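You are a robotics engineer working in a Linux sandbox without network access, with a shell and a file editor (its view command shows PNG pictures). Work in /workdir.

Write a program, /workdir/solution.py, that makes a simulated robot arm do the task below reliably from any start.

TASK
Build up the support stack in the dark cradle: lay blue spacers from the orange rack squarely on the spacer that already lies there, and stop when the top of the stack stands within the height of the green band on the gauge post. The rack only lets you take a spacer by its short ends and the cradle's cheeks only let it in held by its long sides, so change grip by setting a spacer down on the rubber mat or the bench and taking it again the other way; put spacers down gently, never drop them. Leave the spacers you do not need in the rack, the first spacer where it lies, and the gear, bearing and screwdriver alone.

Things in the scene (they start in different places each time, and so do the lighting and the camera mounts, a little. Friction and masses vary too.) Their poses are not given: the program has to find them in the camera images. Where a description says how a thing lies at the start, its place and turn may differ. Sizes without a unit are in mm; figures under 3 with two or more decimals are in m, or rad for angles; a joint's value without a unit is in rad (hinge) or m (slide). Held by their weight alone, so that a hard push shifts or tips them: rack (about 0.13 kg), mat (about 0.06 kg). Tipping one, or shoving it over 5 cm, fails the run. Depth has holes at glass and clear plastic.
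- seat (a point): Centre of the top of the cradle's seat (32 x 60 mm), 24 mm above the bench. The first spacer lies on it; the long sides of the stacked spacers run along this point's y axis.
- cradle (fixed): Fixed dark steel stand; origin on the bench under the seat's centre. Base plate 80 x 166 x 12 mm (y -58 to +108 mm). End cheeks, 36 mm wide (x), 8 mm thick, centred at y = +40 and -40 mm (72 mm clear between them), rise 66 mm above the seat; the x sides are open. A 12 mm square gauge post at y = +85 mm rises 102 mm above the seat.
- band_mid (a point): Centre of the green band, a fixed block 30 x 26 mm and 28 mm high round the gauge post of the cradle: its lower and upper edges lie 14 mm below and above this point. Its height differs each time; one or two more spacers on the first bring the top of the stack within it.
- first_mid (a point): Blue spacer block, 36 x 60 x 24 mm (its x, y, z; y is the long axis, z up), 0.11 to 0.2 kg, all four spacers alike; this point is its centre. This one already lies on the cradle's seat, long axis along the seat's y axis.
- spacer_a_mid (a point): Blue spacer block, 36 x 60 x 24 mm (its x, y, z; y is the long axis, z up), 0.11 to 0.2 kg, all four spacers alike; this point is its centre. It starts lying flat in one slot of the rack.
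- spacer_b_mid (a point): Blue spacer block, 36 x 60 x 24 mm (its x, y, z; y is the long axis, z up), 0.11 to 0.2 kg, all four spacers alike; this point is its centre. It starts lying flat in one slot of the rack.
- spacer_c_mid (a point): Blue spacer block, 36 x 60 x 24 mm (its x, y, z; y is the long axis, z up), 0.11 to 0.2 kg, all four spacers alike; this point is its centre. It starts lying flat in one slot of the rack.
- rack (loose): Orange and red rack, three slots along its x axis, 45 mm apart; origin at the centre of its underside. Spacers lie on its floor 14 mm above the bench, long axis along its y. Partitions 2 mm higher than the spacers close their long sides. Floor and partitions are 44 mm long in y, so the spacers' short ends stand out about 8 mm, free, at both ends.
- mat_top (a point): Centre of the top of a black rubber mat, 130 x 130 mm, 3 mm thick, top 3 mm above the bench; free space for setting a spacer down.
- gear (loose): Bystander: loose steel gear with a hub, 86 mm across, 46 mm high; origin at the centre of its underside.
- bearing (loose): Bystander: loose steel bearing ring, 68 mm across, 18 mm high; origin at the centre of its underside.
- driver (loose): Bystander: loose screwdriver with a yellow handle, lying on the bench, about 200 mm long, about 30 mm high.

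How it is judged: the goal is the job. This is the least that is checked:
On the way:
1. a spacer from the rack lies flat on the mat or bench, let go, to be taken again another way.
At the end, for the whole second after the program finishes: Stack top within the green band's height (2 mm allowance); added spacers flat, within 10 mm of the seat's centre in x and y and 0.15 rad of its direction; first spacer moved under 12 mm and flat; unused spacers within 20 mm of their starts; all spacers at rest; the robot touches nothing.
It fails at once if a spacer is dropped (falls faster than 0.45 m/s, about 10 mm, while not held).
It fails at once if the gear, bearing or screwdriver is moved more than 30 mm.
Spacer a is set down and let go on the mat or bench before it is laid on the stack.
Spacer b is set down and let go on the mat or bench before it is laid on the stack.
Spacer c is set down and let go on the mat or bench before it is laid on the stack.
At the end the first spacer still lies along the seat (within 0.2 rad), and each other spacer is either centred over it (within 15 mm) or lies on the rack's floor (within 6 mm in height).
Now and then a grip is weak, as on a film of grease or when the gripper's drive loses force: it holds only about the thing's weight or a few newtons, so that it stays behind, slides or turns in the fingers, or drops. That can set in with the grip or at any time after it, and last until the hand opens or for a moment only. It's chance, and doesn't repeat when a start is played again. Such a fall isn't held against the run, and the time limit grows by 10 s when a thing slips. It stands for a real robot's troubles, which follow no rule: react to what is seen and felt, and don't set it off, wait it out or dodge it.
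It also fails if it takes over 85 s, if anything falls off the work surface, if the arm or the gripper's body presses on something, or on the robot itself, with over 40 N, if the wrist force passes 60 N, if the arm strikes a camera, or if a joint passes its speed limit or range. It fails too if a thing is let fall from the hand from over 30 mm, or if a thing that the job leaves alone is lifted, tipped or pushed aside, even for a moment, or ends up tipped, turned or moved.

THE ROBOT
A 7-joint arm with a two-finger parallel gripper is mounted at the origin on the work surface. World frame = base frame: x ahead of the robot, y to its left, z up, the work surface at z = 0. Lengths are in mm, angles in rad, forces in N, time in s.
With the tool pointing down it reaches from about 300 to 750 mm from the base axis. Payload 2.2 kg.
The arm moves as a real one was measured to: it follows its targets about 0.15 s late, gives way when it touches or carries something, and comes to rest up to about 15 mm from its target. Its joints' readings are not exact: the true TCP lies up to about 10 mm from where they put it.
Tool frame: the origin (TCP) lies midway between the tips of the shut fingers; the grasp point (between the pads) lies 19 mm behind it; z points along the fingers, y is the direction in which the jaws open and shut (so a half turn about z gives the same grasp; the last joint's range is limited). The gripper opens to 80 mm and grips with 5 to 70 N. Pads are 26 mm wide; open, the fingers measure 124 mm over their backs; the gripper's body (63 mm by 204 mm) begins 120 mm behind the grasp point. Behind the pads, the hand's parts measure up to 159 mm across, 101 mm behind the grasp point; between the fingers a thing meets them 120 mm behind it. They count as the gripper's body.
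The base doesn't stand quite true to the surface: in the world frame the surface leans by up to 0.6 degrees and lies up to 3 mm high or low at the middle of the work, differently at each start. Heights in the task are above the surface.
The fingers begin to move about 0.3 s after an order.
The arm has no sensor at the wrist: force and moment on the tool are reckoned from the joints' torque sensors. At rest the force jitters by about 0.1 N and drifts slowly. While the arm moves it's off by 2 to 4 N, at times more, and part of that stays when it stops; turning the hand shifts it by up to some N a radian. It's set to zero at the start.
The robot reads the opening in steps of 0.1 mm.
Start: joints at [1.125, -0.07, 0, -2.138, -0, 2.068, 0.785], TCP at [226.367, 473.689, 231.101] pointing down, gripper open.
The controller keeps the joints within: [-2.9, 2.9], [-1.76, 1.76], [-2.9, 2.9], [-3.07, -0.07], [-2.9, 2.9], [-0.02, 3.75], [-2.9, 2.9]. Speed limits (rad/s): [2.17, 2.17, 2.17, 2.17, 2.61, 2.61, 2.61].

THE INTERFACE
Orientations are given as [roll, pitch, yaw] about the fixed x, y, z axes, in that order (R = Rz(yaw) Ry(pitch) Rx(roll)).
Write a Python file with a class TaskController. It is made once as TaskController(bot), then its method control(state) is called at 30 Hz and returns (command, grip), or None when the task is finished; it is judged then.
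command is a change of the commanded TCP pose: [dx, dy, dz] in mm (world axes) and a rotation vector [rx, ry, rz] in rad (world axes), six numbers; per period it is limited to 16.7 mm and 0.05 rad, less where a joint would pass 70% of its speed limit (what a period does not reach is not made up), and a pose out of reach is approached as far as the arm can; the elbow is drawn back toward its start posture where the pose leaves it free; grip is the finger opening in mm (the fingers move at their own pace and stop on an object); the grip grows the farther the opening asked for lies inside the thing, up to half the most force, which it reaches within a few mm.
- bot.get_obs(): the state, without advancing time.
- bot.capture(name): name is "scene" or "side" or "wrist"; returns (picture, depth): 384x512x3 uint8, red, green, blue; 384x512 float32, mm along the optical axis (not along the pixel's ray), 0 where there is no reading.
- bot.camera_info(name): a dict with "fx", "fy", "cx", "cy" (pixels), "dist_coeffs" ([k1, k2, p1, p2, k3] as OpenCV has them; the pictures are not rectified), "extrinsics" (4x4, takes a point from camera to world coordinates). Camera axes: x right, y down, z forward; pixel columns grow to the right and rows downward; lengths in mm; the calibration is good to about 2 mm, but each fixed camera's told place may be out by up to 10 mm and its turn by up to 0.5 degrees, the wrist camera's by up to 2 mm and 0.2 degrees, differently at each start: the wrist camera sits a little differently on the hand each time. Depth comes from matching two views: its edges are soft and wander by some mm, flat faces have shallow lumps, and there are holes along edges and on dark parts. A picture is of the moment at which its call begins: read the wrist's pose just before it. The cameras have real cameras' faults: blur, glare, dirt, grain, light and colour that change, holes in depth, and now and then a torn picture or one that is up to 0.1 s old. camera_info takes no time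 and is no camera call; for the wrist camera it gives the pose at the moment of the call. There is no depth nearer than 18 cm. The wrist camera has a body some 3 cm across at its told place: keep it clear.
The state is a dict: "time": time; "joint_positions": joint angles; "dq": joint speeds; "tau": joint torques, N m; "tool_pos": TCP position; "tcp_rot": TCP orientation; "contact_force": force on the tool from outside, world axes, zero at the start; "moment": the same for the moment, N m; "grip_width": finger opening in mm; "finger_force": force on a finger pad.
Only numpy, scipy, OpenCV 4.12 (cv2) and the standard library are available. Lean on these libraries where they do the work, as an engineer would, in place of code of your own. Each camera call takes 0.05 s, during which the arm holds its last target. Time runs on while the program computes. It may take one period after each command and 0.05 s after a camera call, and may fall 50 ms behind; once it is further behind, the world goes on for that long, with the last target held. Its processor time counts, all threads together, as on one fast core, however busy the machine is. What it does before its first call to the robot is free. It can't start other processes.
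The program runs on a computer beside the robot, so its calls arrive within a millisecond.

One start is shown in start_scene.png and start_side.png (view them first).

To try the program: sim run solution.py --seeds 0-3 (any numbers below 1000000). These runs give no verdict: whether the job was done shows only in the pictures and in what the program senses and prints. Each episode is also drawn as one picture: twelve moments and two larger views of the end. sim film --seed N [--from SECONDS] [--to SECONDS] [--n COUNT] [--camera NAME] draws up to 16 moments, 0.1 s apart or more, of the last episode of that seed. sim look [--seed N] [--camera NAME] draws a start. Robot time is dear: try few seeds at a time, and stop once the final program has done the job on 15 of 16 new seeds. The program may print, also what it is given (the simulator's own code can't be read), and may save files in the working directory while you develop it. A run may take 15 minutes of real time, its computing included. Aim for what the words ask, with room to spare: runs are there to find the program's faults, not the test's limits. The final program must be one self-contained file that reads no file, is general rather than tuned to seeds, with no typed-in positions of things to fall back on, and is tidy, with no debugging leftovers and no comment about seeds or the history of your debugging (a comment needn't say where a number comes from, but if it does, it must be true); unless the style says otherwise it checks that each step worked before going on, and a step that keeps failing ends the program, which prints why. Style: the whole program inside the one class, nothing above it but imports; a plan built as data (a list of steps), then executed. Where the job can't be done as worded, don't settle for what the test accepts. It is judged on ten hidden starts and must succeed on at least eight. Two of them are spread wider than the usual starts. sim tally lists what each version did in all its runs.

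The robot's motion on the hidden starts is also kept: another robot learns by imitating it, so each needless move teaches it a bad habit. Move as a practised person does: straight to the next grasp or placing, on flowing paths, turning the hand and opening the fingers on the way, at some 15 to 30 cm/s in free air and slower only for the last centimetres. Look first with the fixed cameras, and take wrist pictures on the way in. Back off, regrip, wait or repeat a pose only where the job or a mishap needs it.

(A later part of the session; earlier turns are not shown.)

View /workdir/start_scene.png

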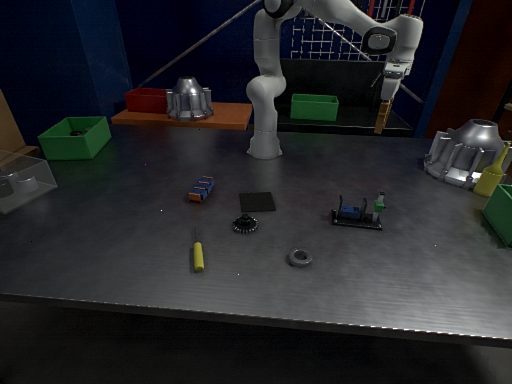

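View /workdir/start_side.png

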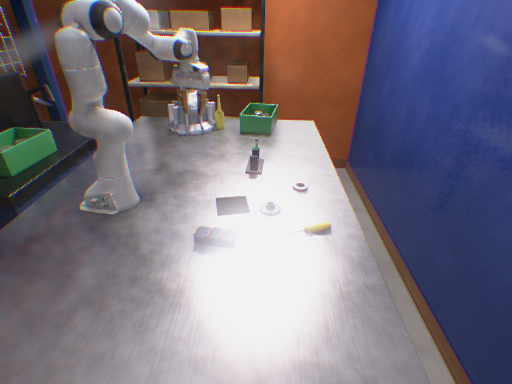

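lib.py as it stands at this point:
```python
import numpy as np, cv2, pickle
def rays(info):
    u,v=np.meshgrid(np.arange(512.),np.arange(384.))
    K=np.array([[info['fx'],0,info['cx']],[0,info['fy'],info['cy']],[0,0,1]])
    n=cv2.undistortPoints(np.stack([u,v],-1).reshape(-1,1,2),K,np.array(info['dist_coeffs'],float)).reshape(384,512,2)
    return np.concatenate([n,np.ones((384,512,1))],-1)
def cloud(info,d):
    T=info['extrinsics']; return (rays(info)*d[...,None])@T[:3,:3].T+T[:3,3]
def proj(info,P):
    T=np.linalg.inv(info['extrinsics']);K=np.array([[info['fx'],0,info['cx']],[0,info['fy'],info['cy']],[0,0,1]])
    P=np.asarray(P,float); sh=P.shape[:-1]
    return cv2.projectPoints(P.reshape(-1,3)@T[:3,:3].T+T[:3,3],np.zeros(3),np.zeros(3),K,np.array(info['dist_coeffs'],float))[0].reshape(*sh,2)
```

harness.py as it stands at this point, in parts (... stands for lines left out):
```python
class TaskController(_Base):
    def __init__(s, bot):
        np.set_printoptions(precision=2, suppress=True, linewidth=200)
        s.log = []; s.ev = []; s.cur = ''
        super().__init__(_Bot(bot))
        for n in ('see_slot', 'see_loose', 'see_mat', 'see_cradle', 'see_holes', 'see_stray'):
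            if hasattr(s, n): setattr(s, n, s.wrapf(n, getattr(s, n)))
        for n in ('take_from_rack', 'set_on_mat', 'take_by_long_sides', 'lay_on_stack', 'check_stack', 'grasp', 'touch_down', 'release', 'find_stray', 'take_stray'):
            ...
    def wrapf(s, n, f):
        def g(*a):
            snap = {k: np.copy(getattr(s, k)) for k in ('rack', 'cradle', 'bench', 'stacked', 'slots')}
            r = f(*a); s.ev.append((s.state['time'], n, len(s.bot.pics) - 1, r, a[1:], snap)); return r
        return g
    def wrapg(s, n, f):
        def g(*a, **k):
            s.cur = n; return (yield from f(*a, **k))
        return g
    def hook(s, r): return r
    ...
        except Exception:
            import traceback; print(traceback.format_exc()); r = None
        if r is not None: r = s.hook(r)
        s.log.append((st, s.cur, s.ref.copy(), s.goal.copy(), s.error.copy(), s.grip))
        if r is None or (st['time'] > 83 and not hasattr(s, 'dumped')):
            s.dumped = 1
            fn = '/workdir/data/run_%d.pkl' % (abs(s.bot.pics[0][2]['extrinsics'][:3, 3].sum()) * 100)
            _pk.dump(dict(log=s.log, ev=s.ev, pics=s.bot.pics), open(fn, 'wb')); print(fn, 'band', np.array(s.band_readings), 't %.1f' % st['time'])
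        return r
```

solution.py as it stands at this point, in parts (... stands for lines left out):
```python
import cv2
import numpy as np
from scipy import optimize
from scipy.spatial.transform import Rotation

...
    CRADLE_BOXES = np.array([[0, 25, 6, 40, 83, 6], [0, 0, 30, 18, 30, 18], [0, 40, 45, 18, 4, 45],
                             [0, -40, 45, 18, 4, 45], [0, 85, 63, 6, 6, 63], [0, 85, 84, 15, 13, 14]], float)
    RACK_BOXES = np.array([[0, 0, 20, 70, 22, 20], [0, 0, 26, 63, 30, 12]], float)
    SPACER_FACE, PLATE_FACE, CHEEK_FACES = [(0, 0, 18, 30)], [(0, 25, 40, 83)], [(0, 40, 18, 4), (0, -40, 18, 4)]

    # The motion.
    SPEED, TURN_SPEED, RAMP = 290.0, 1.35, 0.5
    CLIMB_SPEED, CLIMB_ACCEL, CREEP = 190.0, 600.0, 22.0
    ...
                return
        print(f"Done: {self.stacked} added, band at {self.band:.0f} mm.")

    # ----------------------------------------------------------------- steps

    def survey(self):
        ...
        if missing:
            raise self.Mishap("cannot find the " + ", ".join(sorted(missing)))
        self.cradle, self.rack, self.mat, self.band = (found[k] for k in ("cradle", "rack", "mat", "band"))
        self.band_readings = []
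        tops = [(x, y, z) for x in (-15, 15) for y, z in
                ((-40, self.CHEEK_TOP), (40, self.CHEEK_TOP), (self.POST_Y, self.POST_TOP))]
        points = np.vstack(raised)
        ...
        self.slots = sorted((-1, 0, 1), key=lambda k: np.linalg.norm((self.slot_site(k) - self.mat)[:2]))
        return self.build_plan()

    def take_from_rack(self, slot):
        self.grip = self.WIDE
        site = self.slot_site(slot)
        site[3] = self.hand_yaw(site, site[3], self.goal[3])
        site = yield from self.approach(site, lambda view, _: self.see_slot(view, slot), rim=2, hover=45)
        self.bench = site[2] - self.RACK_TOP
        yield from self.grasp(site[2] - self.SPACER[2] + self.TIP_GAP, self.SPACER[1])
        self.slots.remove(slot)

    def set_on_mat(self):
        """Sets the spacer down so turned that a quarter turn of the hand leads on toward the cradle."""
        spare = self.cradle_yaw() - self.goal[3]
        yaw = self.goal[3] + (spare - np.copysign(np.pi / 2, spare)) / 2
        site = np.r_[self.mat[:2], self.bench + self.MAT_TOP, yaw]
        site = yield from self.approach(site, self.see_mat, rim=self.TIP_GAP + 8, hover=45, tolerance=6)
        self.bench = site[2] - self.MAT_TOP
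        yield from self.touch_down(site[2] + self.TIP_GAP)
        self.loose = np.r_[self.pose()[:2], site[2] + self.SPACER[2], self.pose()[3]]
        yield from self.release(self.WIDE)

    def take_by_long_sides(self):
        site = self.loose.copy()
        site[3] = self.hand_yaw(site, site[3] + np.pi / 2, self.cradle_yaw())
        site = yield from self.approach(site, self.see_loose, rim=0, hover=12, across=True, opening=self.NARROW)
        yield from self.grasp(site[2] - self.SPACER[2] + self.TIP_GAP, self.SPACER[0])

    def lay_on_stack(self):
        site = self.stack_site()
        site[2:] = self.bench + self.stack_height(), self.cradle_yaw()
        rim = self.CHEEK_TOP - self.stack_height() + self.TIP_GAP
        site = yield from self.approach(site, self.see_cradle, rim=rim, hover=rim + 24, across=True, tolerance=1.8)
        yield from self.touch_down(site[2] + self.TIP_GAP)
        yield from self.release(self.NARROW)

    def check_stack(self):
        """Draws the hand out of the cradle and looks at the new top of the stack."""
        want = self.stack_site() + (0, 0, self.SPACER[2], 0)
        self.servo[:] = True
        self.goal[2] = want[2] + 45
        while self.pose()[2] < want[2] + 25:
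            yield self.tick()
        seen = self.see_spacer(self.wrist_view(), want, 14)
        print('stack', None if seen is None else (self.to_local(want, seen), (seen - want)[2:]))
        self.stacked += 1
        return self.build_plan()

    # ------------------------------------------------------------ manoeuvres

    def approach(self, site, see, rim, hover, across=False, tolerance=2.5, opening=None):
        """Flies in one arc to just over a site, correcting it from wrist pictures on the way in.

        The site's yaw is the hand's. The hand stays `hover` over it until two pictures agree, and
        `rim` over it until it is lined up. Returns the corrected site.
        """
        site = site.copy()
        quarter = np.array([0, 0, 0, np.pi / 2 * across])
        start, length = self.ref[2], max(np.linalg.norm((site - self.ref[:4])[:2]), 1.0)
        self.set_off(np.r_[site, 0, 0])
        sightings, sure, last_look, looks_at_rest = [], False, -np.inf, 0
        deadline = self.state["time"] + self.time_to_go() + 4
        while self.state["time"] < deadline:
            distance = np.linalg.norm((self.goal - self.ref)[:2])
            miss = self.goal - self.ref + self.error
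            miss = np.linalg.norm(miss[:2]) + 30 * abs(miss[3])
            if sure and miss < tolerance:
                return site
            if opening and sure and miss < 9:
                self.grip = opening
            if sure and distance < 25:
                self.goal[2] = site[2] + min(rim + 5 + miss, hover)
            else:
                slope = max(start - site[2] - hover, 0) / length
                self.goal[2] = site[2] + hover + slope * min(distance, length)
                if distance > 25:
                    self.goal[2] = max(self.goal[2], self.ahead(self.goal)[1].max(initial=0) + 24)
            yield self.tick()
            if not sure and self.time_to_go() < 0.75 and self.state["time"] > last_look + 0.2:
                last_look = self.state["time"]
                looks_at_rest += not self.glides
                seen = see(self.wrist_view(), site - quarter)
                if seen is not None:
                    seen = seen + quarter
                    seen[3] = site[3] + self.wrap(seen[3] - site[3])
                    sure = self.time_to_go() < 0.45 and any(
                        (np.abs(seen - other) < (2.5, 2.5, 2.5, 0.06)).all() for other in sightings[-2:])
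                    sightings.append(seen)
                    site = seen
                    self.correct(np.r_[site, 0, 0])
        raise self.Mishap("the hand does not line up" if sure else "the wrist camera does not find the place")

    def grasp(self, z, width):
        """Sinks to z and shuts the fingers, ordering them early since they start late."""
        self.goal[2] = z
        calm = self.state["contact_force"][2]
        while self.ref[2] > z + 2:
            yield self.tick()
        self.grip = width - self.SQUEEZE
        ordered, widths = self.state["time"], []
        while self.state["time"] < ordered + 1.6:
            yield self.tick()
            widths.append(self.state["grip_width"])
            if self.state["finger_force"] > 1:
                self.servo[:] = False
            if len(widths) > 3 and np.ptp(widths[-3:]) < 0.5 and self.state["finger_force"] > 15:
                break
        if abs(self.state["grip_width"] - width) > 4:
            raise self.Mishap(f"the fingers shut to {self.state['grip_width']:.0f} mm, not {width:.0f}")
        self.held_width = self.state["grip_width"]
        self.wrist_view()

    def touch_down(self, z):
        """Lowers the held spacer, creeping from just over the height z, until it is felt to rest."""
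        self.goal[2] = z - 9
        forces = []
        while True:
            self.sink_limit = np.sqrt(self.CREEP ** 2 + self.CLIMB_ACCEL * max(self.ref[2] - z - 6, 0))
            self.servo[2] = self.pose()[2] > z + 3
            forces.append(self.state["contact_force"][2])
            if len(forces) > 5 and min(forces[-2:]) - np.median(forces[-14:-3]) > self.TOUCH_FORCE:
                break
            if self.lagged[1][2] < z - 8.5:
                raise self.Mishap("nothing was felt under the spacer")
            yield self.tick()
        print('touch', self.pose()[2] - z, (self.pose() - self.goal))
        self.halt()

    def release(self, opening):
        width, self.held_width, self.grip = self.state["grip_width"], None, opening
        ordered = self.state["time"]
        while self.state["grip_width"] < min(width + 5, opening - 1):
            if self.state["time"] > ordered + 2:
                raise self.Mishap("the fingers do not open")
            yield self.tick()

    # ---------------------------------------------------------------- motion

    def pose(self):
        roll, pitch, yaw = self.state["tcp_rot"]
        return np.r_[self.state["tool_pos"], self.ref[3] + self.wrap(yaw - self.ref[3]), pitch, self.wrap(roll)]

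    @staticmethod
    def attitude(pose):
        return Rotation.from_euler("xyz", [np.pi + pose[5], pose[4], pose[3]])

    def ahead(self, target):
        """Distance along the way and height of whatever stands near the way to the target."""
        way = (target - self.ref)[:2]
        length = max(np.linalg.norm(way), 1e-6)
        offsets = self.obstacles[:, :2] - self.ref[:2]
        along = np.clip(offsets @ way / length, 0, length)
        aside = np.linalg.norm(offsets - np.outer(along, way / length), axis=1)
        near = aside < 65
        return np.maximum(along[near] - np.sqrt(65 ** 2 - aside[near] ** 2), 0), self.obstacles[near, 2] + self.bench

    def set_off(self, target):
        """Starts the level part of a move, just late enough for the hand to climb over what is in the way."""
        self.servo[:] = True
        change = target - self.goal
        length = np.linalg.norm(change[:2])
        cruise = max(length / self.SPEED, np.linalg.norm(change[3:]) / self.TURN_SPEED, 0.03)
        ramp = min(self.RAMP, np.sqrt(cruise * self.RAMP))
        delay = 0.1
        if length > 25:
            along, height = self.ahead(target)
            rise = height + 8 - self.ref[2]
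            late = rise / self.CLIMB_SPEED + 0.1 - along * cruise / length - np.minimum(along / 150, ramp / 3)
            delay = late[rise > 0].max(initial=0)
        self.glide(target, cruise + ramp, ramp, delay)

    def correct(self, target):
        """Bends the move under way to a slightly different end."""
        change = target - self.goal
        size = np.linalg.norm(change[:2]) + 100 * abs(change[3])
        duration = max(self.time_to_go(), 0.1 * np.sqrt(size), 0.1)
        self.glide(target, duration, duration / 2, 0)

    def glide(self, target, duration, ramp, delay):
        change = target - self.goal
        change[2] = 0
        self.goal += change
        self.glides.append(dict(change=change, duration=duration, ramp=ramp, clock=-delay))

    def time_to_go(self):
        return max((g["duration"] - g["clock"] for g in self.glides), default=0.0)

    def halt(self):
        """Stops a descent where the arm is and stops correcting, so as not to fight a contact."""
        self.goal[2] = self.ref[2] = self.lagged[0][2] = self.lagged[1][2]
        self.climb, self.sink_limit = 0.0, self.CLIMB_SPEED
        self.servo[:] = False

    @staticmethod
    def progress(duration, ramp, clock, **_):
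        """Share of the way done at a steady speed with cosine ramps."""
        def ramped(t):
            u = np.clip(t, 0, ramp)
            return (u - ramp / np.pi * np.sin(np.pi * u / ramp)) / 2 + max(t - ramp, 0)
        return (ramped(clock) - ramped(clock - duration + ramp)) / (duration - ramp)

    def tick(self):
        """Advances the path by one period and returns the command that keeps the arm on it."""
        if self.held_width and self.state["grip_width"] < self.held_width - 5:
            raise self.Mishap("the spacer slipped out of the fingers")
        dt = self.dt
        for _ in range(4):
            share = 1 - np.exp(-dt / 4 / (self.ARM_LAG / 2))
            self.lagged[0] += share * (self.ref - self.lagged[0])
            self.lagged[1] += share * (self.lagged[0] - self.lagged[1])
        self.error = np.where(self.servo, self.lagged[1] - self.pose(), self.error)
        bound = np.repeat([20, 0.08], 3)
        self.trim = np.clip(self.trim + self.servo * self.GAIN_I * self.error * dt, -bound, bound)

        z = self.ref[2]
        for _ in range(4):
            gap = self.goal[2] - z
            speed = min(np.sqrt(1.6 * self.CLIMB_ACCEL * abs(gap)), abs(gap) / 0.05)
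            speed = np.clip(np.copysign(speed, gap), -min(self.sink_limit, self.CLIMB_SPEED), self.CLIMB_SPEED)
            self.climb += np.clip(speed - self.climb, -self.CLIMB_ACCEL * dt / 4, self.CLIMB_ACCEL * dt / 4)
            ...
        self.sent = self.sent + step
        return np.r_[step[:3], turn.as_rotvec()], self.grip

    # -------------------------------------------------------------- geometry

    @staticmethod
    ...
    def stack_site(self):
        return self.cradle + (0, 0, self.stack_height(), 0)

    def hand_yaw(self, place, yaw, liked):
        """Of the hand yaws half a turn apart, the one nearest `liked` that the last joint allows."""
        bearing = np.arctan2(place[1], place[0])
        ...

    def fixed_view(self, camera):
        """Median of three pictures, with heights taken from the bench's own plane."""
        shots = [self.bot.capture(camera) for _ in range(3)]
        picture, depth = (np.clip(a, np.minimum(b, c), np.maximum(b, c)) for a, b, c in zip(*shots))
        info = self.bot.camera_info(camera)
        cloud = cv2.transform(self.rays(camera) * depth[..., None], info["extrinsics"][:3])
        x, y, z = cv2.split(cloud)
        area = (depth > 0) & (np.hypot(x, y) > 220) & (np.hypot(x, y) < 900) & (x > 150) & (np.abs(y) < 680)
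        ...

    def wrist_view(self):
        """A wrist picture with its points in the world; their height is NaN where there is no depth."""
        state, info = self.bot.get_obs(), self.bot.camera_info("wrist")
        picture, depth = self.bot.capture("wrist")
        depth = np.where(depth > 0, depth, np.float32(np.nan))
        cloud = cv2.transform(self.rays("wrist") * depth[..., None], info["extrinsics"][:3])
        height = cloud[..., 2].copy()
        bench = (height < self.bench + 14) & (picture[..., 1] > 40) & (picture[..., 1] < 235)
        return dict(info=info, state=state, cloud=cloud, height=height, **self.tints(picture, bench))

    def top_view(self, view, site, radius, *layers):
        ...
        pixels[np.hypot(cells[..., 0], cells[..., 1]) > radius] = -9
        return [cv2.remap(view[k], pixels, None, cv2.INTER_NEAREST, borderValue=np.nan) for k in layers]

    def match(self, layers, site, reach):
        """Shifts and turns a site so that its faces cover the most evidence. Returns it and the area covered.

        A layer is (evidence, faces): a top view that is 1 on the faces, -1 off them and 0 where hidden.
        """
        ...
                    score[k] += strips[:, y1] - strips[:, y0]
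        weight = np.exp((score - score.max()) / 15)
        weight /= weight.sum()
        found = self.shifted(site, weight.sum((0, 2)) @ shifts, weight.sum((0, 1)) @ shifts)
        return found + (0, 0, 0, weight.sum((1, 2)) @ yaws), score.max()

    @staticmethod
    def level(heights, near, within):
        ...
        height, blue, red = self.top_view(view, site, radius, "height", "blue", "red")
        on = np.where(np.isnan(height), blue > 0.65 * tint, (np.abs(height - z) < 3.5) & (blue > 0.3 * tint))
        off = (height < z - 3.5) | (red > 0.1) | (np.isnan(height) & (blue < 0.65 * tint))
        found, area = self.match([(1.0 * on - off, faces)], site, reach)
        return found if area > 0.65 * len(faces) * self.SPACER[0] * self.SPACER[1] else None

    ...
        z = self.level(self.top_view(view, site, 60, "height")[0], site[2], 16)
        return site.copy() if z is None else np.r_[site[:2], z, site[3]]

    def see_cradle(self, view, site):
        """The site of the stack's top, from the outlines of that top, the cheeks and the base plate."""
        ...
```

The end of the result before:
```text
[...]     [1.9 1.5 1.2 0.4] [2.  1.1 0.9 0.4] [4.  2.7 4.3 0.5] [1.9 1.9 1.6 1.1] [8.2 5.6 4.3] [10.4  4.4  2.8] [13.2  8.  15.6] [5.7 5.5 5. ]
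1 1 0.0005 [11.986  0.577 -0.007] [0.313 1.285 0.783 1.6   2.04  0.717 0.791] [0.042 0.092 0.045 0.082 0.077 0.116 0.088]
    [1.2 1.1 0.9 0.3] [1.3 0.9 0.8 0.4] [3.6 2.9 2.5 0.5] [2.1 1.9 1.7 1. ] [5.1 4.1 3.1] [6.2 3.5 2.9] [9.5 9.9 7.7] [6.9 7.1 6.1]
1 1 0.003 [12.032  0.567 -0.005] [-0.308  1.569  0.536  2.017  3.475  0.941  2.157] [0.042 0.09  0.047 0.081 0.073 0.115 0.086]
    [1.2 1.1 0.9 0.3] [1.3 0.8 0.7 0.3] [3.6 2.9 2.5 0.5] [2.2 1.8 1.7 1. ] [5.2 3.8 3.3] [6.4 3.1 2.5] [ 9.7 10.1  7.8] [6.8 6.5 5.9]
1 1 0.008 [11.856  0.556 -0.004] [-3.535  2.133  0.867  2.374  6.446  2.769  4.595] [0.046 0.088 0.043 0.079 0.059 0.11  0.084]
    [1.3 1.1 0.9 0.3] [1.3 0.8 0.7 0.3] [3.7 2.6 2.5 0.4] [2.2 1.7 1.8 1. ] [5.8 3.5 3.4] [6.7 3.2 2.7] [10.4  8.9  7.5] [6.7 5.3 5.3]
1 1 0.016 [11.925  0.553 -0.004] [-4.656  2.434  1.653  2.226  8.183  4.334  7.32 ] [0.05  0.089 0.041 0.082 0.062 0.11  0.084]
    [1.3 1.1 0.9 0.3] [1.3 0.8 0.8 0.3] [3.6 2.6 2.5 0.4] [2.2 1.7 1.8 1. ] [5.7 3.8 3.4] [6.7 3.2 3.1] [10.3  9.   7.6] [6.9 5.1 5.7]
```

```bash
cd /workdir; cat > edit1.py <<'EOF'
import re
s=open('solution.py').read()
def between(a,b,new):
    global s
    i=s.index(a); j=s.index(b,i) if b else len(s)
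    s=s[:i]+new+s[j:]
def rep(a,b):
    global s
    assert s.count(a)==1,(a,s.count(a)); s=s.replace(a,b)

between('    # The motion.','    # ----------------------------------------------------------------- steps','''    HOLE_Y = 16.0       # a spacer's two dark holes lie this far from its middle

    # The motion.
    SPEED, TURN_SPEED, RAMP = 280.0, 1.25, 0.6
    CLIMB_SPEED, CLIMB_ACCEL, SINK_SPEED, CREEP = 190.0, 600.0, 100.0, 20.0
    ARM_DELAY, ARM_OMEGA, ARM_DAMPING = 0.055, 12.5, 0.55   # the arm as a delayed spring and damper
    REACH_LAG = 0.04    # how much later the arm reaches out, lifts and turns the hand than it swings
    TIP_GAP = 5.0       # fingertips above the underside of a held spacer
    TOUCH_FORCE, JAM_FORCE, FIRM_GRIP = 3.5, 9.0, 15.0
    WIDE, NARROW, SQUEEZE = 80.0, 56.0, 12.0
    MAX_TRIES = 4

    def __init__(self, bot):
        cv2.setNumThreads(1)
        self.bot = bot
        self.rays = {camera: self.pixel_rays(camera) for camera in ("scene", "side", "wrist")}
        self.state = bot.get_obs()
        roll, pitch, yaw = self.state["tcp_rot"]
        start = np.r_[self.state["tool_pos"], yaw, pitch, self.wrap(roll)]
        self.goal, self.ref = start.copy(), start.copy()    # end of the path and the present point on it
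        self.glides = []                                    # overlapping level moves and turns under way
        self.climb, self.sink_limit = 0.0, self.CLIMB_SPEED
        self.smooth = np.array([start, np.zeros(6)])        # the rounded path: pose and speed
        self.model = self.smooth.copy()                     # an ideal arm under the commands sent
        self.sent = deque([(self.state["time"], start)], maxlen=24)
        self.clock = self.state["time"]
        self.trim = np.zeros(6)                             # offset that makes up for friction and sag
        self.trimming = np.ones(6, bool)
        self.grip, self.held_width, self.holes = self.WIDE, None, None
        self.seating = (0.0, self.TIP_GAP)                  # hand pitch and height that lay the held spacer flat
        self.bench = 0.0                                    # bench height as the joints read it
        self.loose, self.regripped = None, False            # the spacer being worked on
        self.stacked, self.band_readings = 0, []
        self.script = self.execute()

    def control(self, state):
        self.state = state
        return next(self.script, None)

    # ------------------------------------------------------------------ plan

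    FROM_MAT = [("take_by_long_sides",), ("lay_on_stack",), ("check_stack",)]
    VIA_MAT = [("set_on_mat",)] + FROM_MAT

    def build_plan(self):
        """The steps for every spacer that is still to go on the stack."""
        layers = (self.band - self.FIRST_TOP) / self.SPACER[2]
        if self.stacked == 1 and not self.band_readings and abs(layers - 1.5) < 0.35:
            return [("read_gauge",)]
        plan = []
        for slot in self.slots[:max((1 if layers < 1.5 else 2) - self.stacked, 0)]:
            plan += [("take_from_rack", slot)] + self.VIA_MAT
        return plan + [("settle",)]

    def mend_plan(self, failed, rest):
        """Stops the hand and says how to go on after a step has failed."""
        self.glides, self.goal, self.sink_limit = [], self.ref.copy(), self.CLIMB_SPEED
        if failed[0] in ("survey", "read_gauge"):
            return [failed] + rest
        return list(self.VIA_MAT) if self.held_width else [("find_stray",)]

    def execute(self):
        """Runs the plan. A step may return a new plan for the rest of the job."""
        plan, failures = [("survey",)], Counter()
        while plan:
            step = name, *args = plan.pop(0)
            try:
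                plan = (yield from getattr(self, name)(*args)) or plan
            except self.Mishap as mishap:
                print(f"{self.state['time']:.1f} s, {name}: {mishap}")
                failures[name, self.stacked] += 1
                if failures[name, self.stacked] >= self.MAX_TRIES:
                    print(f"Giving up: {name} has failed {self.MAX_TRIES} times.")
                    return
                plan = self.mend_plan(step, plan)
        print(f"Done: {self.stacked} added, stack top at {self.stack_height():.0f} mm, "
              f"band from {self.band - self.BAND_HALF:.0f} to {self.band + self.BAND_HALF:.0f} mm.")

''')
rep('(0, -40, 18, 4)]\n\n','(0, -40, 18, 4)]\n')
rep('import cv2\n','from collections import Counter, deque\n\nimport cv2\n')
rep('        self.band_readings = []\n','')

between('    def take_from_rack','    # ---------------------------------------------------------------- motion','''    def take_from_rack(self, slot):
        self.slots.remove(slot)
        self.loose, self.regripped, self.grip = self.slot_site(slot), False, self.WIDE
        site = np.r_[self.loose[:3], self.hand_yaw(self.loose, self.loose[3], self.bearing(self.mat))]
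        site = yield from self.approach(site, lambda view: self.see_slot(view, slot), rim=2, hover=40)
        self.loose, self.bench = site, site[2] - self.RACK_TOP
        yield from self.grasp_flat(site[2], self.SPACER[1])

    def set_on_mat(self):
        pitch, height = self.seating
        site = np.r_[self.mat[:2], self.bench + self.MAT_TOP, self.mat_yaw(pitch)]
        site = yield from self.approach(site, lambda view: self.see_mat(view, site), rim=height + 14, hover=50,
                                        tolerance=14, pitch=pitch)
        self.bench = site[2] - self.MAT_TOP
        yield from self.touch_down(site[2] + height)
        self.loose = site + (0, 0, self.SPACER[2], np.pi / 2 * (self.held_width < 48))
        yield from self.release(self.WIDE)

    def take_by_long_sides(self):
        site = np.r_[self.loose[:3], self.hand_yaw(self.loose, self.loose[3] + np.pi / 2, self.cradle_yaw())]
        site = yield from self.approach(site, self.see_loose, rim=0, hover=12, opening=self.NARROW)
        self.loose, self.regripped = site - (0, 0, 0, np.pi / 2), True
        yield from self.grasp_flat(site[2], self.SPACER[0])
        self.holes = self.see_holes(self.wrist_view())

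    def lay_on_stack(self):
        if not self.stacked:
            self.cradle[2] = self.bench
        rim = self.CHEEK_TOP - self.stack_height() + self.seating[1]
        site = np.r_[self.stack_site()[:3], self.cradle_yaw()]
        site = yield from self.approach(site, self.see_cradle, rim=rim, hover=rim + 24, tolerance=3)
        early = yield from self.touch_down(site[2] + self.seating[1])
        if early > 4.5 and self.see_new_top(self.wrist_view()) is None:
            raise self.Mishap(f"the spacer met something {early:.0f} mm above the stack")
        self.loose = self.stack_site()
        yield from self.release(self.NARROW)

    def check_stack(self):
        """Draws the hand up out of the cradle and looks at the new top of the stack on the way."""
        self.trimming[:] = True
        self.goal[2] = max(self.goal[2], self.cradle[2] + self.POST_TOP + 24)
        while self.pose()[2] < self.stack_site()[2] + self.SPACER[2] + 8:
            yield self.tick()
        for _ in range(4):
            top = self.see_new_top(self.wrist_view())
            if top is not None and self.lies_square(top):
                self.stacked += 1
                return self.build_plan()
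            for _ in range(3):
                yield self.tick()
        raise self.Mishap("the spacer does not lie squarely on the stack")

    def read_gauge(self):
        """Looks at the band from above; needed only if it was missed on the way in and the count is in doubt."""
        yield from self.look_down_on(self.shifted(self.cradle, 0, self.POST_Y) + (0, 0, self.CHEEK_TOP, 0))
        self.read_band(self.wrist_view())
        if not self.band_readings:
            raise self.Mishap("the band's height cannot be read")
        return self.build_plan()

    def settle(self):
        """Lets the move under way come to its end."""
        while self.glides or np.linalg.norm((self.goal - self.smooth[0])[:3]) > 1:
            yield self.tick()

    def find_stray(self):
        """Finds the spacer that got away and plans on from the way it lies."""
        yield from self.release(self.WIDE)
        self.trimming[:] = True
        self.goal[2] = max(self.ref[2], self.ahead(self.goal)[1].max(initial=self.bench + 40) + 24)
        yield from self.settle()
        view = self.wrist_view()
        box = self.see_stray(view)
        if box is None:
            points = self.stray_points(view, self.bench, 4)
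            for camera in ("scene", "side"):
                if points is None:
                    points = self.stray_points(self.fixed_view(camera), 0, 14)
            place = self.loose if points is None else np.median(points, 0)
            yield from self.look_down_on(place)
            view = self.wrist_view()
            box = self.see_stray(view)
        if box is None:
            raise self.Mishap("the spacer is not to be seen")
        centre, axes = box
        self.loose = np.r_[centre + (0, 0, self.SPACER[2] / 2), np.arctan2(axes[1, 0], axes[0, 0])]
        if abs(axes[2, 2]) > np.cos(0.12):
            if abs(self.loose[2] - self.SPACER[2] - self.stack_site()[2]) < 5 and self.lies_square(self.loose):
                return [("check_stack",)]
            for slot in {-1, 0, 1} - set(self.slots):
                if np.linalg.norm((self.slot_site(slot) - self.loose)[:3]) < 10:
                    self.slots.insert(0, slot)
                    return [("take_from_rack", slot)] + self.VIA_MAT
            self.regripped |= self.loose[2] < self.bench + self.SPACER[2] + 8
        pose, width, seating = self.choose_grasp(view, centre, axes)
        if self.regripped and width == self.SPACER[0] and np.abs([*pose[4:], seating[0]]).max() < 0.12:
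            return list(self.FROM_MAT)
        return [("take_stray", pose, width, seating)] + self.VIA_MAT

    def take_stray(self, pose, width, seating):
        """Takes a spacer that is tipped or hemmed in, moving in along the fingers."""
        self.grip = min(width + 20, self.WIDE)
        before = pose - np.r_[45 * self.attitude(pose).as_matrix()[:, 2], 0, 0, 0]
        yield from self.move_to(before)
        for share in np.linspace(0, 1, 24):
            self.goal = before + share * (pose - before)
            yield self.tick()
        yield from self.grasp(pose[2], width)
        self.seating = seating

    # ------------------------------------------------------------ manoeuvres

    def approach(self, site, see, rim, hover, tolerance=4.5, opening=None, pitch=0.0):
        """Flies in one arc to just over a site, correcting it from wrist pictures on the way in.

        Here the site's yaw is the hand's, and `see` gives the site from a picture. The hand stays
        `hover` over it until two pictures agree, and `rim` over it until it is lined up.
        """
        length = max(np.linalg.norm((site - self.ref[:4])[:2]), 1.0)
        slope = max(max(self.ref[2], self.goal[2]) - site[2] - hover, 0) / length
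        self.set_off(np.r_[site, pitch, 0])
        arrival = self.state["time"] + self.time_to_go()
        sightings, sure, next_look = [], False, arrival - 0.68
        while self.state["time"] < arrival + 2.5:
            if not sure and self.state["time"] > next_look:
                next_look = self.state["time"] + 0.2
                seen = see(self.wrist_view())
                if seen is not None:
                    site = np.r_[seen[:3], site[3] + self.wrap(seen[3] - site[3])]
                    sure = self.state["time"] > arrival - 0.3 and any(
                        (np.abs(site - other) < (2.5, 2.5, 2.5, 0.06)).all() for other in sightings[-2:])
                    sightings.append(site)
                    self.correct(np.r_[site, pitch, 0])
            distance = np.linalg.norm((self.goal - self.ref)[:2])
            miss = self.goal - self.pose()
            miss = np.hypot(np.linalg.norm(miss[:2]), 40 * np.linalg.norm(miss[3:]))
            if sure and miss < tolerance and distance < tolerance / 4:
                return site
            if sure and opening and miss < 12:
                self.grip = opening
            self.goal[2] = site[2] + hover + slope * min(distance, length)
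            if distance > 25:
                self.goal[2] = max(self.goal[2], self.ahead(self.goal)[1].max(initial=0) + 24)
            elif sure:
                self.goal[2] = site[2] + min(rim + 4 + 0.6 * miss, hover)
            yield self.tick()
        raise self.Mishap("the hand does not line up" if sure else "the wrist camera does not find the place")

    def move_to(self, pose):
        """Goes over whatever is in the way to a pose, and stops there."""
        self.goal[2] = max(pose[2], self.ahead(pose)[1].max(initial=self.bench + 60) + 24)
        self.set_off(pose)
        while self.time_to_go() > 0.2:
            yield self.tick()
        self.goal[2] = pose[2]
        yield from self.settle()

    def look_down_on(self, place):
        """Brings the wrist camera over a place, so that the fingers hide nothing of it."""
        yaw = np.clip(self.goal[3], self.bearing(place) - 1.6, self.bearing(place) + 1.6)
        pose = np.r_[self.shifted(np.r_[place[:3], yaw], -65, 0), 0, 0]
        pose[2] = max(place[2] + 60, self.ahead(pose)[1].max(initial=0) + 24)
        yield from self.move_to(pose)

    def grasp(self, z, width):
        """Sinks to z and shuts the fingers, ordering them early since they start late."""
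        self.goal[2], self.sink_limit, self.holes = z, self.SINK_SPEED, None
        calm, widths = self.state["contact_force"][2], []
        while len(widths) < 36:
            yield self.tick()
            if self.state["finger_force"] > 2:
                self.trimming[:] = False
            elif self.state["contact_force"][2] - calm > self.JAM_FORCE and self.pose()[2] > z + 4:
                self.halt()
                raise self.Mishap("a finger came down on something")
            if self.smooth[0, 2] < z + 5:
                self.grip = width - self.SQUEEZE
                widths.append(self.state["grip_width"])
                if len(widths) > 2 and np.ptp(widths[-2:]) < 0.4 and self.state["finger_force"] > self.FIRM_GRIP:
                    break
        self.sink_limit = self.CLIMB_SPEED
        if abs(self.state["grip_width"] + 1 - width) > 4:
            raise self.Mishap(f"the fingers shut to {self.state['grip_width']:.0f} mm, not {width:.0f}")
        if self.state["finger_force"] < self.FIRM_GRIP:
            raise self.Mishap(f"the grip is weak ({self.state['finger_force']:.0f} N)")
        self.held_width = self.state["grip_width"]

    def grasp_flat(self, top, width):
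        underside = top - self.SPACER[2]
        yield from self.grasp(underside + self.TIP_GAP, width)
        self.seating = (0.0, self.pose()[2] - underside)

    def touch_down(self, z):
        """Lowers the held spacer until it is felt to rest. Returns how far above z the hand stopped."""
        self.goal[2] = z - 10
        forces = []
        while len(forces) < 6 or min(forces[-2:]) - np.median(forces[-20:-4]) < self.TOUCH_FORCE:
            if self.smooth[0, 2] < z - 9.9:
                raise self.Mishap("nothing was felt under the spacer")
            braking = np.sqrt(self.CREEP ** 2 + self.CLIMB_ACCEL * max(self.ref[2] - z - 6, 0))
            self.sink_limit = min(braking, self.SINK_SPEED)
            self.trimming[2] = self.pose()[2] > z + 3
            yield self.tick()
            forces.append(self.state["contact_force"][2])
        self.halt()
        return self.pose()[2] - z

    def release(self, opening):
        width, ordered = self.state["grip_width"], self.state["time"]
        self.held_width, self.grip = None, opening
        while self.state["grip_width"] < min(width + 3, opening - 1):
            if self.state["time"] > ordered + 2:
                raise self.Mishap("the fingers do not open")
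            yield self.tick()

''')
rep('''        self.servo[:] = True
        change''','''        self.trimming[:] = True
        change''')
between('    def halt','    @staticmethod\n    def progress','''    def halt(self):
        """Ends a descent about where the arm is, and stops trimming so as not to fight the contact."""
        self.goal[2] = self.ref[2] = max(self.ref[2], self.pose()[2] - 2)
        self.climb, self.sink_limit = 0.0, self.CLIMB_SPEED
        self.trimming[:] = False

''')
between('    def tick','    # -------------------------------------------------------------- geometry','''    def advance_path(self, dt):
        """Moves on along the glides, and up or down toward the goal's height."""
        gap = self.goal[2] - self.ref[2]
        speed = np.copysign(min(np.sqrt(1.6 * self.CLIMB_ACCEL * abs(gap)), abs(gap) / 0.04), gap)
        speed = np.clip(speed, -self.sink_limit, self.CLIMB_SPEED)
        self.climb += np.clip(speed - self.climb, -self.CLIMB_ACCEL * dt, self.CLIMB_ACCEL * dt)
        z = self.ref[2] + self.climb * dt
        for glide in self.glides:
            glide["clock"] += dt
        self.glides = [g for g in self.glides if g["clock"] < g["duration"]]
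        self.ref = self.goal - sum(g["change"] * (1 - self.progress(**g)) for g in self.glides)
        self.ref[2] = z

    @staticmethod
    def spring(body, target, omega, damping, dt):
        """Steps a [pose, speed] that is sprung to a target, and returns its acceleration."""
        acceleration = omega ** 2 * (target - body[0]) - 2 * damping * omega * body[1]
        body[1] += acceleration * dt
        body[0] += body[1] * dt
        return acceleration

    def tick(self):
        """Advances the path and returns the command that keeps the arm on it without swinging."""
        if self.held_width and self.state["grip_width"] < self.held_width - 5:
            self.held_width = None
            raise self.Mishap("the spacer slipped out of the fingers")
        now = self.state["time"]
        elapsed = np.clip(now - self.clock, 0.01, 0.2)
        count = int(np.ceil(elapsed / 0.012))
        dt, self.clock = elapsed / count, now
        times, poses = map(np.array, zip(*self.sent))
        for moment in now - self.ARM_DELAY - dt * np.arange(count, 0, -1):
            self.advance_path(dt)
            acceleration = self.spring(self.smooth, self.ref, 16.0, 1.0, dt)
            felt = [np.interp(moment, times, column) for column in poses.T]
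            self.spring(self.model, felt, self.ARM_OMEGA, self.ARM_DAMPING, dt)

        speed, bearing = self.smooth[1], self.bearing(self.smooth[0])
        swing = np.array([-np.sin(bearing), np.cos(bearing), 0, 0, 0, 0])
        lag = self.REACH_LAG * (np.eye(6) - np.outer(swing, swing))
        shortfall = self.model[0] - lag @ self.model[1] - self.pose()
        self.trim += self.trimming * (1 - np.exp(-elapsed / 0.17)) * (shortfall - self.trim)
        self.trim = np.clip(self.trim, *np.outer((-1, 1), np.repeat([25, 0.2], 3)))
        command = (self.smooth[0] + 2 * self.ARM_DAMPING / self.ARM_OMEGA * speed + lag @ speed
                   + acceleration / self.ARM_OMEGA ** 2 + self.trim)

        last = poses[-1]
        step = command - last
        step[:3] /= max(1, np.linalg.norm(step[:3]) / 15)
        step[3:] /= max(1, np.linalg.norm(step[3:]) / 0.049)
        self.sent.extend([(now + 1e-3, last), (now + 1 / 30, last + step)])
        return np.r_[step[:3], (self.attitude(last + step) * self.attitude(last).inv()).as_rotvec()], self.grip

''')
between('    def hand_yaw','    @staticmethod\n    def project','''    def lies_square(self, top):
        return np.abs(self.to_local(self.cradle, top)).max() < 6.5 and abs(self.wrap(top[3] - self.cradle[3])) < 0.1

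    @staticmethod
    def bearing(place):
        return np.arctan2(place[1], place[0])

    def hand_yaw(self, place, yaw, liked):
        """Of the hand yaws half a turn apart, the one nearest `liked` that the last joint allows."""
        turns = self.wrap(yaw - self.bearing(place)) + np.pi * np.arange(-1, 2)
        options = self.bearing(place) + turns[(turns > -1.9) & (turns < 2.6)]
        return options[np.abs(options - liked).argmin()]

    def cradle_yaw(self):
        """Hand yaw at the cradle, with the wrist camera leading on the way from the mat if it can."""
        return self.hand_yaw(self.cradle, self.cradle[3] + np.pi / 2, self.bearing(self.cradle - self.mat))

    def mat_yaw(self, pitch):
        """Hand yaw for setting a spacer down, such that the change of grip leads on toward the cradle."""
        if abs(pitch) > 0.3:
            poses = [np.r_[self.mat[:3], self.bearing(self.mat) + turn, pitch, 0] for turn in np.arange(-1.1, 2.2, 0.1)]
            return min(poses, key=lambda pose: self.strain(pose) + 0.3 * abs(pose[3] - self.goal[3]))[3]
        if self.held_width < 48:
            return self.hand_yaw(self.mat, self.goal[3], self.goal[3])
        spare = self.cradle_yaw() - self.goal[3]
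        quarter = np.copysign(np.pi / 2, spare)
        regrip = self.goal[3] + (spare + quarter) / 2
        return np.clip(regrip, self.bearing(self.mat) - 1.75, self.bearing(self.mat) + 2.4) - quarter

    def strain(self, pose):
        """How awkward a tilted pose is for the arm: how far it puts the wrist from the middle of its reach."""
        wrist = pose[:3] - 310 * self.attitude(pose).as_matrix()[:, 2]
        return ((np.linalg.norm(wrist[:2]) - 530) / 170) ** 4

    def choose_grasp(self, view, centre, axes):
        """The best free grasp of a spacer lying anyhow: hand pose, width, and the seating that lays it flat."""
        points = view["cloud"][::2, ::2].reshape(-1, 3)
        points = points[points[:, 2] > self.bench + 7]
        points = points[(np.abs((points - centre) @ axes) > self.SPACER / 2 + 5).any(1)]
        near = points[np.linalg.norm(points - centre, axis=1) < 110]
        tall = self.obstacles[self.obstacles[:, 2] > 60] + (0, 0, self.bench)
        options = []
        for k, sign, lean in product((0, 1, 2), (1, -1), (0, -0.4, 0.4, -0.8, 0.8)):
            jaws, width = sign * axes[:, k], self.SPACER[k]
            if abs(jaws[2]) > 0.65:
                continue
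            down = jaws[2] * jaws - (0, 0, 1)
            fingers = Rotation.from_rotvec(lean * jaws).apply(down / np.linalg.norm(down))
            frame = np.c_[np.cross(jaws, fingers), jaws, fingers]
            roll, pitch, yaw = Rotation.from_matrix(frame).as_euler("xyz")
            turn = np.angle(np.exp(1j * (yaw - self.bearing(centre))))
            upright = axes[:, 2 if k < 2 else 0] @ frame
            laying_pitch = self.wrap(np.arctan2(upright[0], upright[2]))
            if abs(laying_pitch) > 0.9 or not -1.9 + abs(lean) < turn < 2.4:
                continue
            reach = min((9 - 13 * abs(np.sin(laying_pitch))) / np.cos(laying_pitch), 7)
            pose = np.r_[centre + reach * fingers, self.bearing(centre) + turn, pitch, self.wrap(roll)]
            x, y, z = ((near - pose[:3]) @ frame).T
            hits = np.sum((np.abs(x) < 16) & (z < 2) & (np.abs(y) < min(width + 20, self.WIDE) / 2 + 5 - 0.25 * z))
            x, y, z = ((tall - pose[:3]) @ frame).T
            hits += 50 * np.sum((x > -60) & (x < 115) & (z < -90) & (np.abs(y) < 125))
            if hits < 12:
                cost = abs(lean) + abs(jaws[2]) + 0.8 * abs(laying_pitch) + (0, 0.3, 4)[k] + 0.05 * abs(pose[3] - self.goal[3])
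                height = self.SPACER[2 if k < 2 else 0] / 2 - reach * np.cos(laying_pitch)
                options.append((cost + self.strain(pose) * (fingers[2] > -0.97), pose, width, (laying_pitch, height)))
        if not options:
            raise self.Mishap("there is no room for the fingers round the spacer")
        return min(options, key=lambda option: option[0])[1:]

    # --------------------------------------------------------------- cameras

    def pixel_rays(self, camera):
        info = self.bot.camera_info(camera)
        matrix = np.array([[info["fx"], 0, info["cx"]], [0, info["fy"], info["cy"]], [0, 0, 1]])
        x, y = cv2.initInverseRectificationMap(matrix, np.asarray(info["dist_coeffs"], float),
                                               np.eye(3), np.eye(3), (512, 384), cv2.CV_32FC1)
        return np.dstack([x, y, np.ones_like(x)])

    def capture(self, camera):
        shot = self.bot.capture(camera)
        self.state = self.bot.get_obs()
        return shot

''')
rep('deque\n\nimport','deque\nfrom itertools import product\n\nimport')
rep('[self.bot.capture(camera) for','[self.capture(camera) for')
rep('self.rays(camera)','self.rays[camera]');rep('self.rays("wrist")','self.rays["wrist"]')
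rep('''        state, info = self.bot.get_obs(), self.bot.camera_info("wrist")
        picture, depth = self.bot.capture("wrist")''','''        self.state = self.bot.get_obs()
        hand, info = self.pose(), self.bot.camera_info("wrist")
        picture, depth = self.capture("wrist")''')
rep('state=state, cloud','hand=hand, cloud')
rep('''        found = self.shifted(site, weight.sum((0, 2)) @ shifts, weight.sum((0, 1)) @ shifts)
        return found + (0, 0, 0, weight.sum((1, 2)) @ yaws), score.max()
''','''        shares = np.array([weight.sum((0, 2)), weight.sum((0, 1))])
        shift = shares @ shifts
        if score.max() < least or (shares @ shifts ** 2 - shift ** 2).max() > 2.0 ** 2:
            return None
        return self.shifted(site + (0, 0, 0, weight.sum((1, 2)) @ yaws), *shift)
''')
rep('''site, reach):
        """Shifts and turns a site so that its faces cover the most evidence. Returns it and the area covered.
''','''site, reach, least):
        """Shifts and turns a site so that its faces cover the most evidence; None if that is little or vague.
''')
between('        found, area = self.match([(1.0',None,'''        return self.match([(1.0 * on - off, faces)], site, reach, 0.7 * len(faces) * self.SPACER[0] * self.SPACER[1])

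    def see_slot(self, view, slot):
        row = [(k * self.SLOT_PITCH, 0, 18, 30) for k in self.slots + [slot]]
        rack = self.see_spacer(view, self.rack, 30, row)
        if rack is not None:
            self.rack = rack
        return self.see_spacer(view, self.slot_site(slot), 18)

    def see_mat(self, view, site):
        """The site with the mat's height as seen; black rubber may give no depth, which leaves it as it is."""
        z = self.level(self.top_view(view, site, 60, "height")[0], site[2], 16)
        return site if z is None else np.r_[site[:2], z, site[3]]

    def see_loose(self, view):
        top = self.see_spacer(view, self.loose, 16)
        return None if top is None or abs(top[2] - self.loose[2]) > 7 else top + (0, 0, 0, np.pi / 2)

    def see_new_top(self, view):
        site = self.stack_site() + (0, 0, self.SPACER[2], 0)
        top = self.see_spacer(view, site, 14)
        return None if top is None or abs(top[2] - site[2]) > 4 else top

    def see_holes(self, view):
        """Where the holes of a spacer held by its long sides lie, ahead and to the left of the TCP."""
        cells = np.dstack(np.mgrid[-30:30:0.5, -14:14:0.5])
        local = np.dstack([cells * (1, -1), np.full(cells.shape[:2], self.seating[1] - self.SPACER[2])])
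        points = local @ self.attitude(view["hand"]).as_matrix().T + view["hand"][:3]
        blue = cv2.remap(view["blue"], self.project(view["info"], points), None, cv2.INTER_LINEAR)
        blue = cv2.GaussianBlur(blue, (0, 0), 2)
        dents = cv2.morphologyEx(blue, cv2.MORPH_BLACKHAT, cv2.getStructuringElement(cv2.MORPH_ELLIPSE, (27, 27)))
        holes = []
        for x in (self.HOLE_Y, -self.HOLE_Y):
            dent = dents * (np.abs(cells - (x, 0)) < (12, 7)).all(2)
            if dent.max() < 0.06:
                return None
            weight = np.maximum(dent - dent.max() / 2, 0)
            holes.append(np.tensordot(weight, cells, 2) / weight.sum())
        return np.array(holes) if np.linalg.norm(holes[0] - holes[1] - (2 * self.HOLE_Y, 0)) < 4 else None

    def grip_has_slid(self, view):
        holes = self.see_holes(view)
        return holes is None or np.abs(holes - self.holes).max() > 2.5

    def see_cradle(self, view):
        """The hand's site over the stack, from the outlines of the stack's top, the cheeks and the base plate."""
        if self.holes is not None and self.grip_has_slid(view) and self.grip_has_slid(self.wrist_view()):
            raise self.Mishap("the spacer has moved in the fingers")
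        self.read_band(view)
        site = self.cradle.copy()
        points = view["cloud"][view["height"] > site[2] + 30]
        heights = points[(np.abs(self.to_local(site, points)) < (45, 60)).all(1), 2]
        bench = self.level(np.r_[heights - self.stack_height(), heights - self.CHEEK_TOP], site[2], 12)
        if bench is None:
            return None
        site[2] = bench
        layers = []
        for top, faces in ((self.PLATE_TOP, self.PLATE_FACE), (self.stack_height(), self.SPACER_FACE),
                           (self.CHEEK_TOP, self.CHEEK_FACES)):
            above = self.top_view(view, site + (0, 0, top, 0), 92, "height")[0] - bench - top
            layers.append((1.0 * (np.abs(above) < 4.5) - (above < -4.5), faces))
        site = self.match(layers, site, 30, 1500)
        if site is None:
            return None
        self.cradle, self.bench = site, bench
        offset = np.zeros(2) if self.holes is None else self.holes.mean(0)
        yaw = self.goal[3] + self.wrap(site[3] + np.pi / 2 - self.goal[3])
        return self.shifted(np.r_[self.stack_site()[:3], yaw], *-offset)

    def read_band(self, view):
        """Measures the band's top face against the base plate round the post, if both are in view."""
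        raised = view["height"] > self.cradle[2] + 4
        points, green = view["cloud"][raised], view["green"][raised] > 0.1
        local = self.to_local(self.cradle, points)
        green &= (np.abs(local - (0, self.POST_Y)) < 40).all(1) & (points[:, 2] > self.cradle[2] + 45)
        top = self.level(points[green, 2], self.cradle[2] + self.band + self.BAND_HALF, 18)
        if top is None or np.mean(np.abs(points[green, 2] - top) < 2.5) < 0.35:
            return
        around = (np.abs(local - np.median(local[green], 0) + (0, 10)) < (36, 28)).all(1)
        plate = self.level(points[around, 2], self.cradle[2] + self.PLATE_TOP, 8)
        if plate is not None:
            self.band_readings.append(self.PLATE_TOP + top - plate - self.BAND_HALF)
            self.band = float(np.median(self.band_readings))

    def stray_points(self, view, bench, slack):
        """Points of the largest blue patch that is neither the stack nor a spacer waiting in the rack."""
        mask = (view["blue"] > 0.12) & (view["height"] > bench + 16) & (view["height"] < bench + 150)
        points = view["cloud"][mask]
        known = np.zeros(len(points), bool)
        places = [(self.slot_site(slot), (19, 38), self.RACK_TOP) for slot in self.slots]
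        for site, half, top in places + [(self.cradle, (19, 42), self.stack_height())]:
            known |= (np.abs(self.to_local(site, points)) - slack < half).all(1) & (points[:, 2] < bench + top + 8)
        mask[mask] = ~known
        patches = self.blobs(mask, 150 if "hand" in view else 15)
        return view["cloud"][patches[0]].astype(float) if patches else None

    def see_stray(self, view):
        """Centre and axes (as columns) of the stray spacer, from its largest face in view, if that is seen whole."""
        points = self.stray_points(view, self.bench, 4)
        if points is None:
            return None
        reach = np.linalg.norm(view["cloud"] - np.median(points, 0).astype(np.float32), axis=2) < 45
        points = np.vstack([points, view["cloud"][reach & (view["blue"] > 0.12) & (view["height"] > self.bench + 6)
                                                  & (view["height"] <= self.bench + 16)]])
        a, b, c = points[np.random.default_rng(0).integers(len(points), size=(3, 150))]
        normals = np.cross(b - a, c - a)
        normals /= np.linalg.norm(normals, axis=1, keepdims=True) + 1e-9
        inside = (np.abs(points @ normals.T - np.sum(a * normals, 1)) < 1.8) & (np.abs(normals[:, 2]) > 0.5)
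        face = points[inside[:, inside.sum(0).argmax()]]
        if len(face) < 100:
            return None
        middle = face.mean(0)
        basis = np.linalg.svd(face - middle, full_matrices=False)[2]
        flat = (face - middle) @ basis[:2].T
        crowd = spatial.cKDTree(flat).query_ball_point(flat, 3, return_length=True)
        corners = cv2.boxPoints(cv2.minAreaRect(flat[crowd > 0.4 * np.median(crowd)].astype(np.float32))) @ basis[:2]
        sides = sorted((corners[1] - corners[0], corners[2] - corners[1]), key=np.linalg.norm)
        lengths = np.linalg.norm(sides, axis=1)
        up = basis[2] * np.sign(basis[2, 2])
        for short, long, thick in ((0, 1, 2), (2, 1, 0), (2, 0, 1)):
            if np.abs(lengths - self.SPACER[[short, long]]).max() < 5:
                axes = np.zeros((3, 3))
                axes[:, short], axes[:, long], axes[:, thick] = sides[0] / lengths[0], sides[1] / lengths[1], up
                centre = middle + corners.mean(0) - up * self.SPACER[thick] / 2
                if centre[2] - np.abs(axes[2]) @ self.SPACER / 2 > self.bench - 6:
                    return centre, axes
        return None
''')
rep('from scipy import optimize','from scipy import optimize, spatial')
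open('solution.py','w').write(s)
EOF
python3 edit1.py
python3 - <<'E'
s=open('harness.py').read()
s=s.replace("s.error.copy()","s.smooth[0]-s.pose()")
s=s.replace("'see_stray')","'see_stray', 'see_new_top')")
s=s.replace("s.cur = n; return (yield from f(*a, **k))","""s.cur = n; r = yield from f(*a, **k)
            if n == 'touch_down': s.notes.append('td %.1f' % r)
            return r""")
s=s.replace("s.cur = ''","s.cur = ''; s.notes = []")
s=s.replace("snap)); return r","""snap))
            if n == 'see_new_top': s.notes.append('top None' if r is None else 'top %s z%.1f a%.3f' % (s.to_local(s.cradle, r).round(1), r[2] - s.stack_site()[2] - 24, s.wrap(r[3] - s.cradle[3])))
            return r""")
s=s.replace("'t %.1f' % st['time'])","'t %.1f' % st['time'], ' | '.join(s.notes))")
open('harness.py','w').write(s)
E
cat > off.py <<'E'
from lib import *
import solution,time
np.set_printoptions(precision=3,suppress=True,linewidth=200)
class B:
    def __init__(s,d): s.d=d;s.k=3
    def get_obs(s): return s.d['pics'][s.k][1]
    def capture(s,n): return s.d['pics'][s.k][3:]
    def camera_info(s,n): return s.d['pics'][s.k if n=='wrist' else 0][2]
def load(f):
    d=pickle.load(open(f,'rb'));return d,solution.TaskController(B(d))
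def view(c,e):
    c.bot.k=e[2]
    for k,v in e[5].items(): setattr(c,k,v.copy() if k in('rack','cradle') else v.tolist())
    c.ref[3]=c.goal[3]=c.bot.get_obs()['tcp_rot'][2]
    return c.wrist_view()
if __name__=='__main__':
    d,c=load('data/old1.pkl');c.band=90
    for e in d['ev']:
        t=time.process_time();v=view(c,e);n=e[1]
        if n=='see_slot': c.slots.remove(e[4][0]);r=c.see_slot(v,*e[4])
        elif n=='see_loose': c.loose=e[4][0]+(0,0,0,.1);r=c.see_loose(v),c.see_stray(v)
        elif n=='see_cradle': c.cradle[2]=c.bench;r=c.see_cradle(v),c.see_holes(v).ravel(),c.band_readings
        else: continue
        print(n,e[2],r,round(time.process_time()-t,3))
E
python3 off.py
```

```text
see_slot 3 [ 487.424 -136.287   46.52    -2.855] 0.02
see_slot 4 [ 487.62  -137.031   46.258   -2.857] 0.017
see_slot 5 [ 487.567 -138.602   45.858   -2.86 ] 0.017
see_loose 10 (array([570.682,  -7.842,  33.234,   1.841]), (array([571.058,  -8.006,  21.185]), array([[ 0.961, -0.278, -0.002],
       [ 0.278,  0.961,  0.017],
       [-0.003, -0.017,  1.   ]]))) 0.096
see_loose 11 (array([570.781,  -8.354,  33.   ,   1.848]), (array([570.918,  -8.333,  21.002]), array([[-0.961, -0.277, -0.005],
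       [-0.277,  0.961,  0.016],
       [-0.   , -0.017,  1.   ]]))) 0.111
see_loose 12 (array([571.011,  -8.862,  32.991,   1.851]), (array([571.214,  -8.688,  21.031]), array([[-0.963, -0.271, -0.006],
       [-0.271,  0.962,  0.018],
       [-0.001, -0.019,  1.   ]]))) 0.096
see_cradle 14 (None, array([ 18.156,   1.767, -13.722,   1.717]), []) 0.03
see_cradle 15 (array([461.151, 337.403,  53.808,   1.883]), array([ 18.062,   1.683, -16.431,   1.345]), []) 0.082
see_cradle 16 (array([460.88 , 338.292,  54.446,   1.883]), array([ 18.097,   1.691, -16.843,   1.358]), [86.86357498168945]) 0.094
see_slot 18 None 0.016
see_slot 19 None 0.016
see_slot 20 None 0.015
see_slot 21 [ 436.533 -153.728   44.994   -2.885] 0.063
see_slot 22 [ 436.556 -153.801   45.006   -2.893] 0.054
see_loose 27 (array([574.096,  -5.8  ,  33.254,   1.829]), (array([574.232,  -6.057,  21.244]), array([[ 0.96 , -0.281, -0.004],
       [ 0.281,  0.959,  0.016],
       [-0.   , -0.017,  1.   ]]))) 0.061
see_loose 28 (array([573.969,  -6.328,  33.136,   1.83 ]), (array([574.059,  -6.688,  21.072]), array([[-0.964, -0.266,  0.   ],
       [-0.266,  0.964,  0.019],
       [ 0.005, -0.019,  1.   ]]))) 0.096
see_loose 29 (array([574.193,  -6.885,  33.11 ,   1.84 ]), (array([574.353,  -6.832,  21.119]), array([[-0.964, -0.265, -0.011],
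       [-0.265,  0.964,  0.016],
       [-0.007, -0.018,  1.   ]]))) 0.111
see_cradle 31 (None, array([ 17.551,   1.762, -14.293,   1.665]), [86.86357498168945]) 0.029
see_cradle 32 (array([461.48 , 337.432,  77.754,   1.879]), array([ 17.642,   1.734, -14.693,   1.493]), [86.86357498168945]) 0.083
see_cradle 33 (array([461.512, 337.36 ,  78.376,   1.879]), array([ 17.63 ,   1.724, -14.683,   1.628]), [86.86357498168945, 86.76049041748047]) 0.094
```

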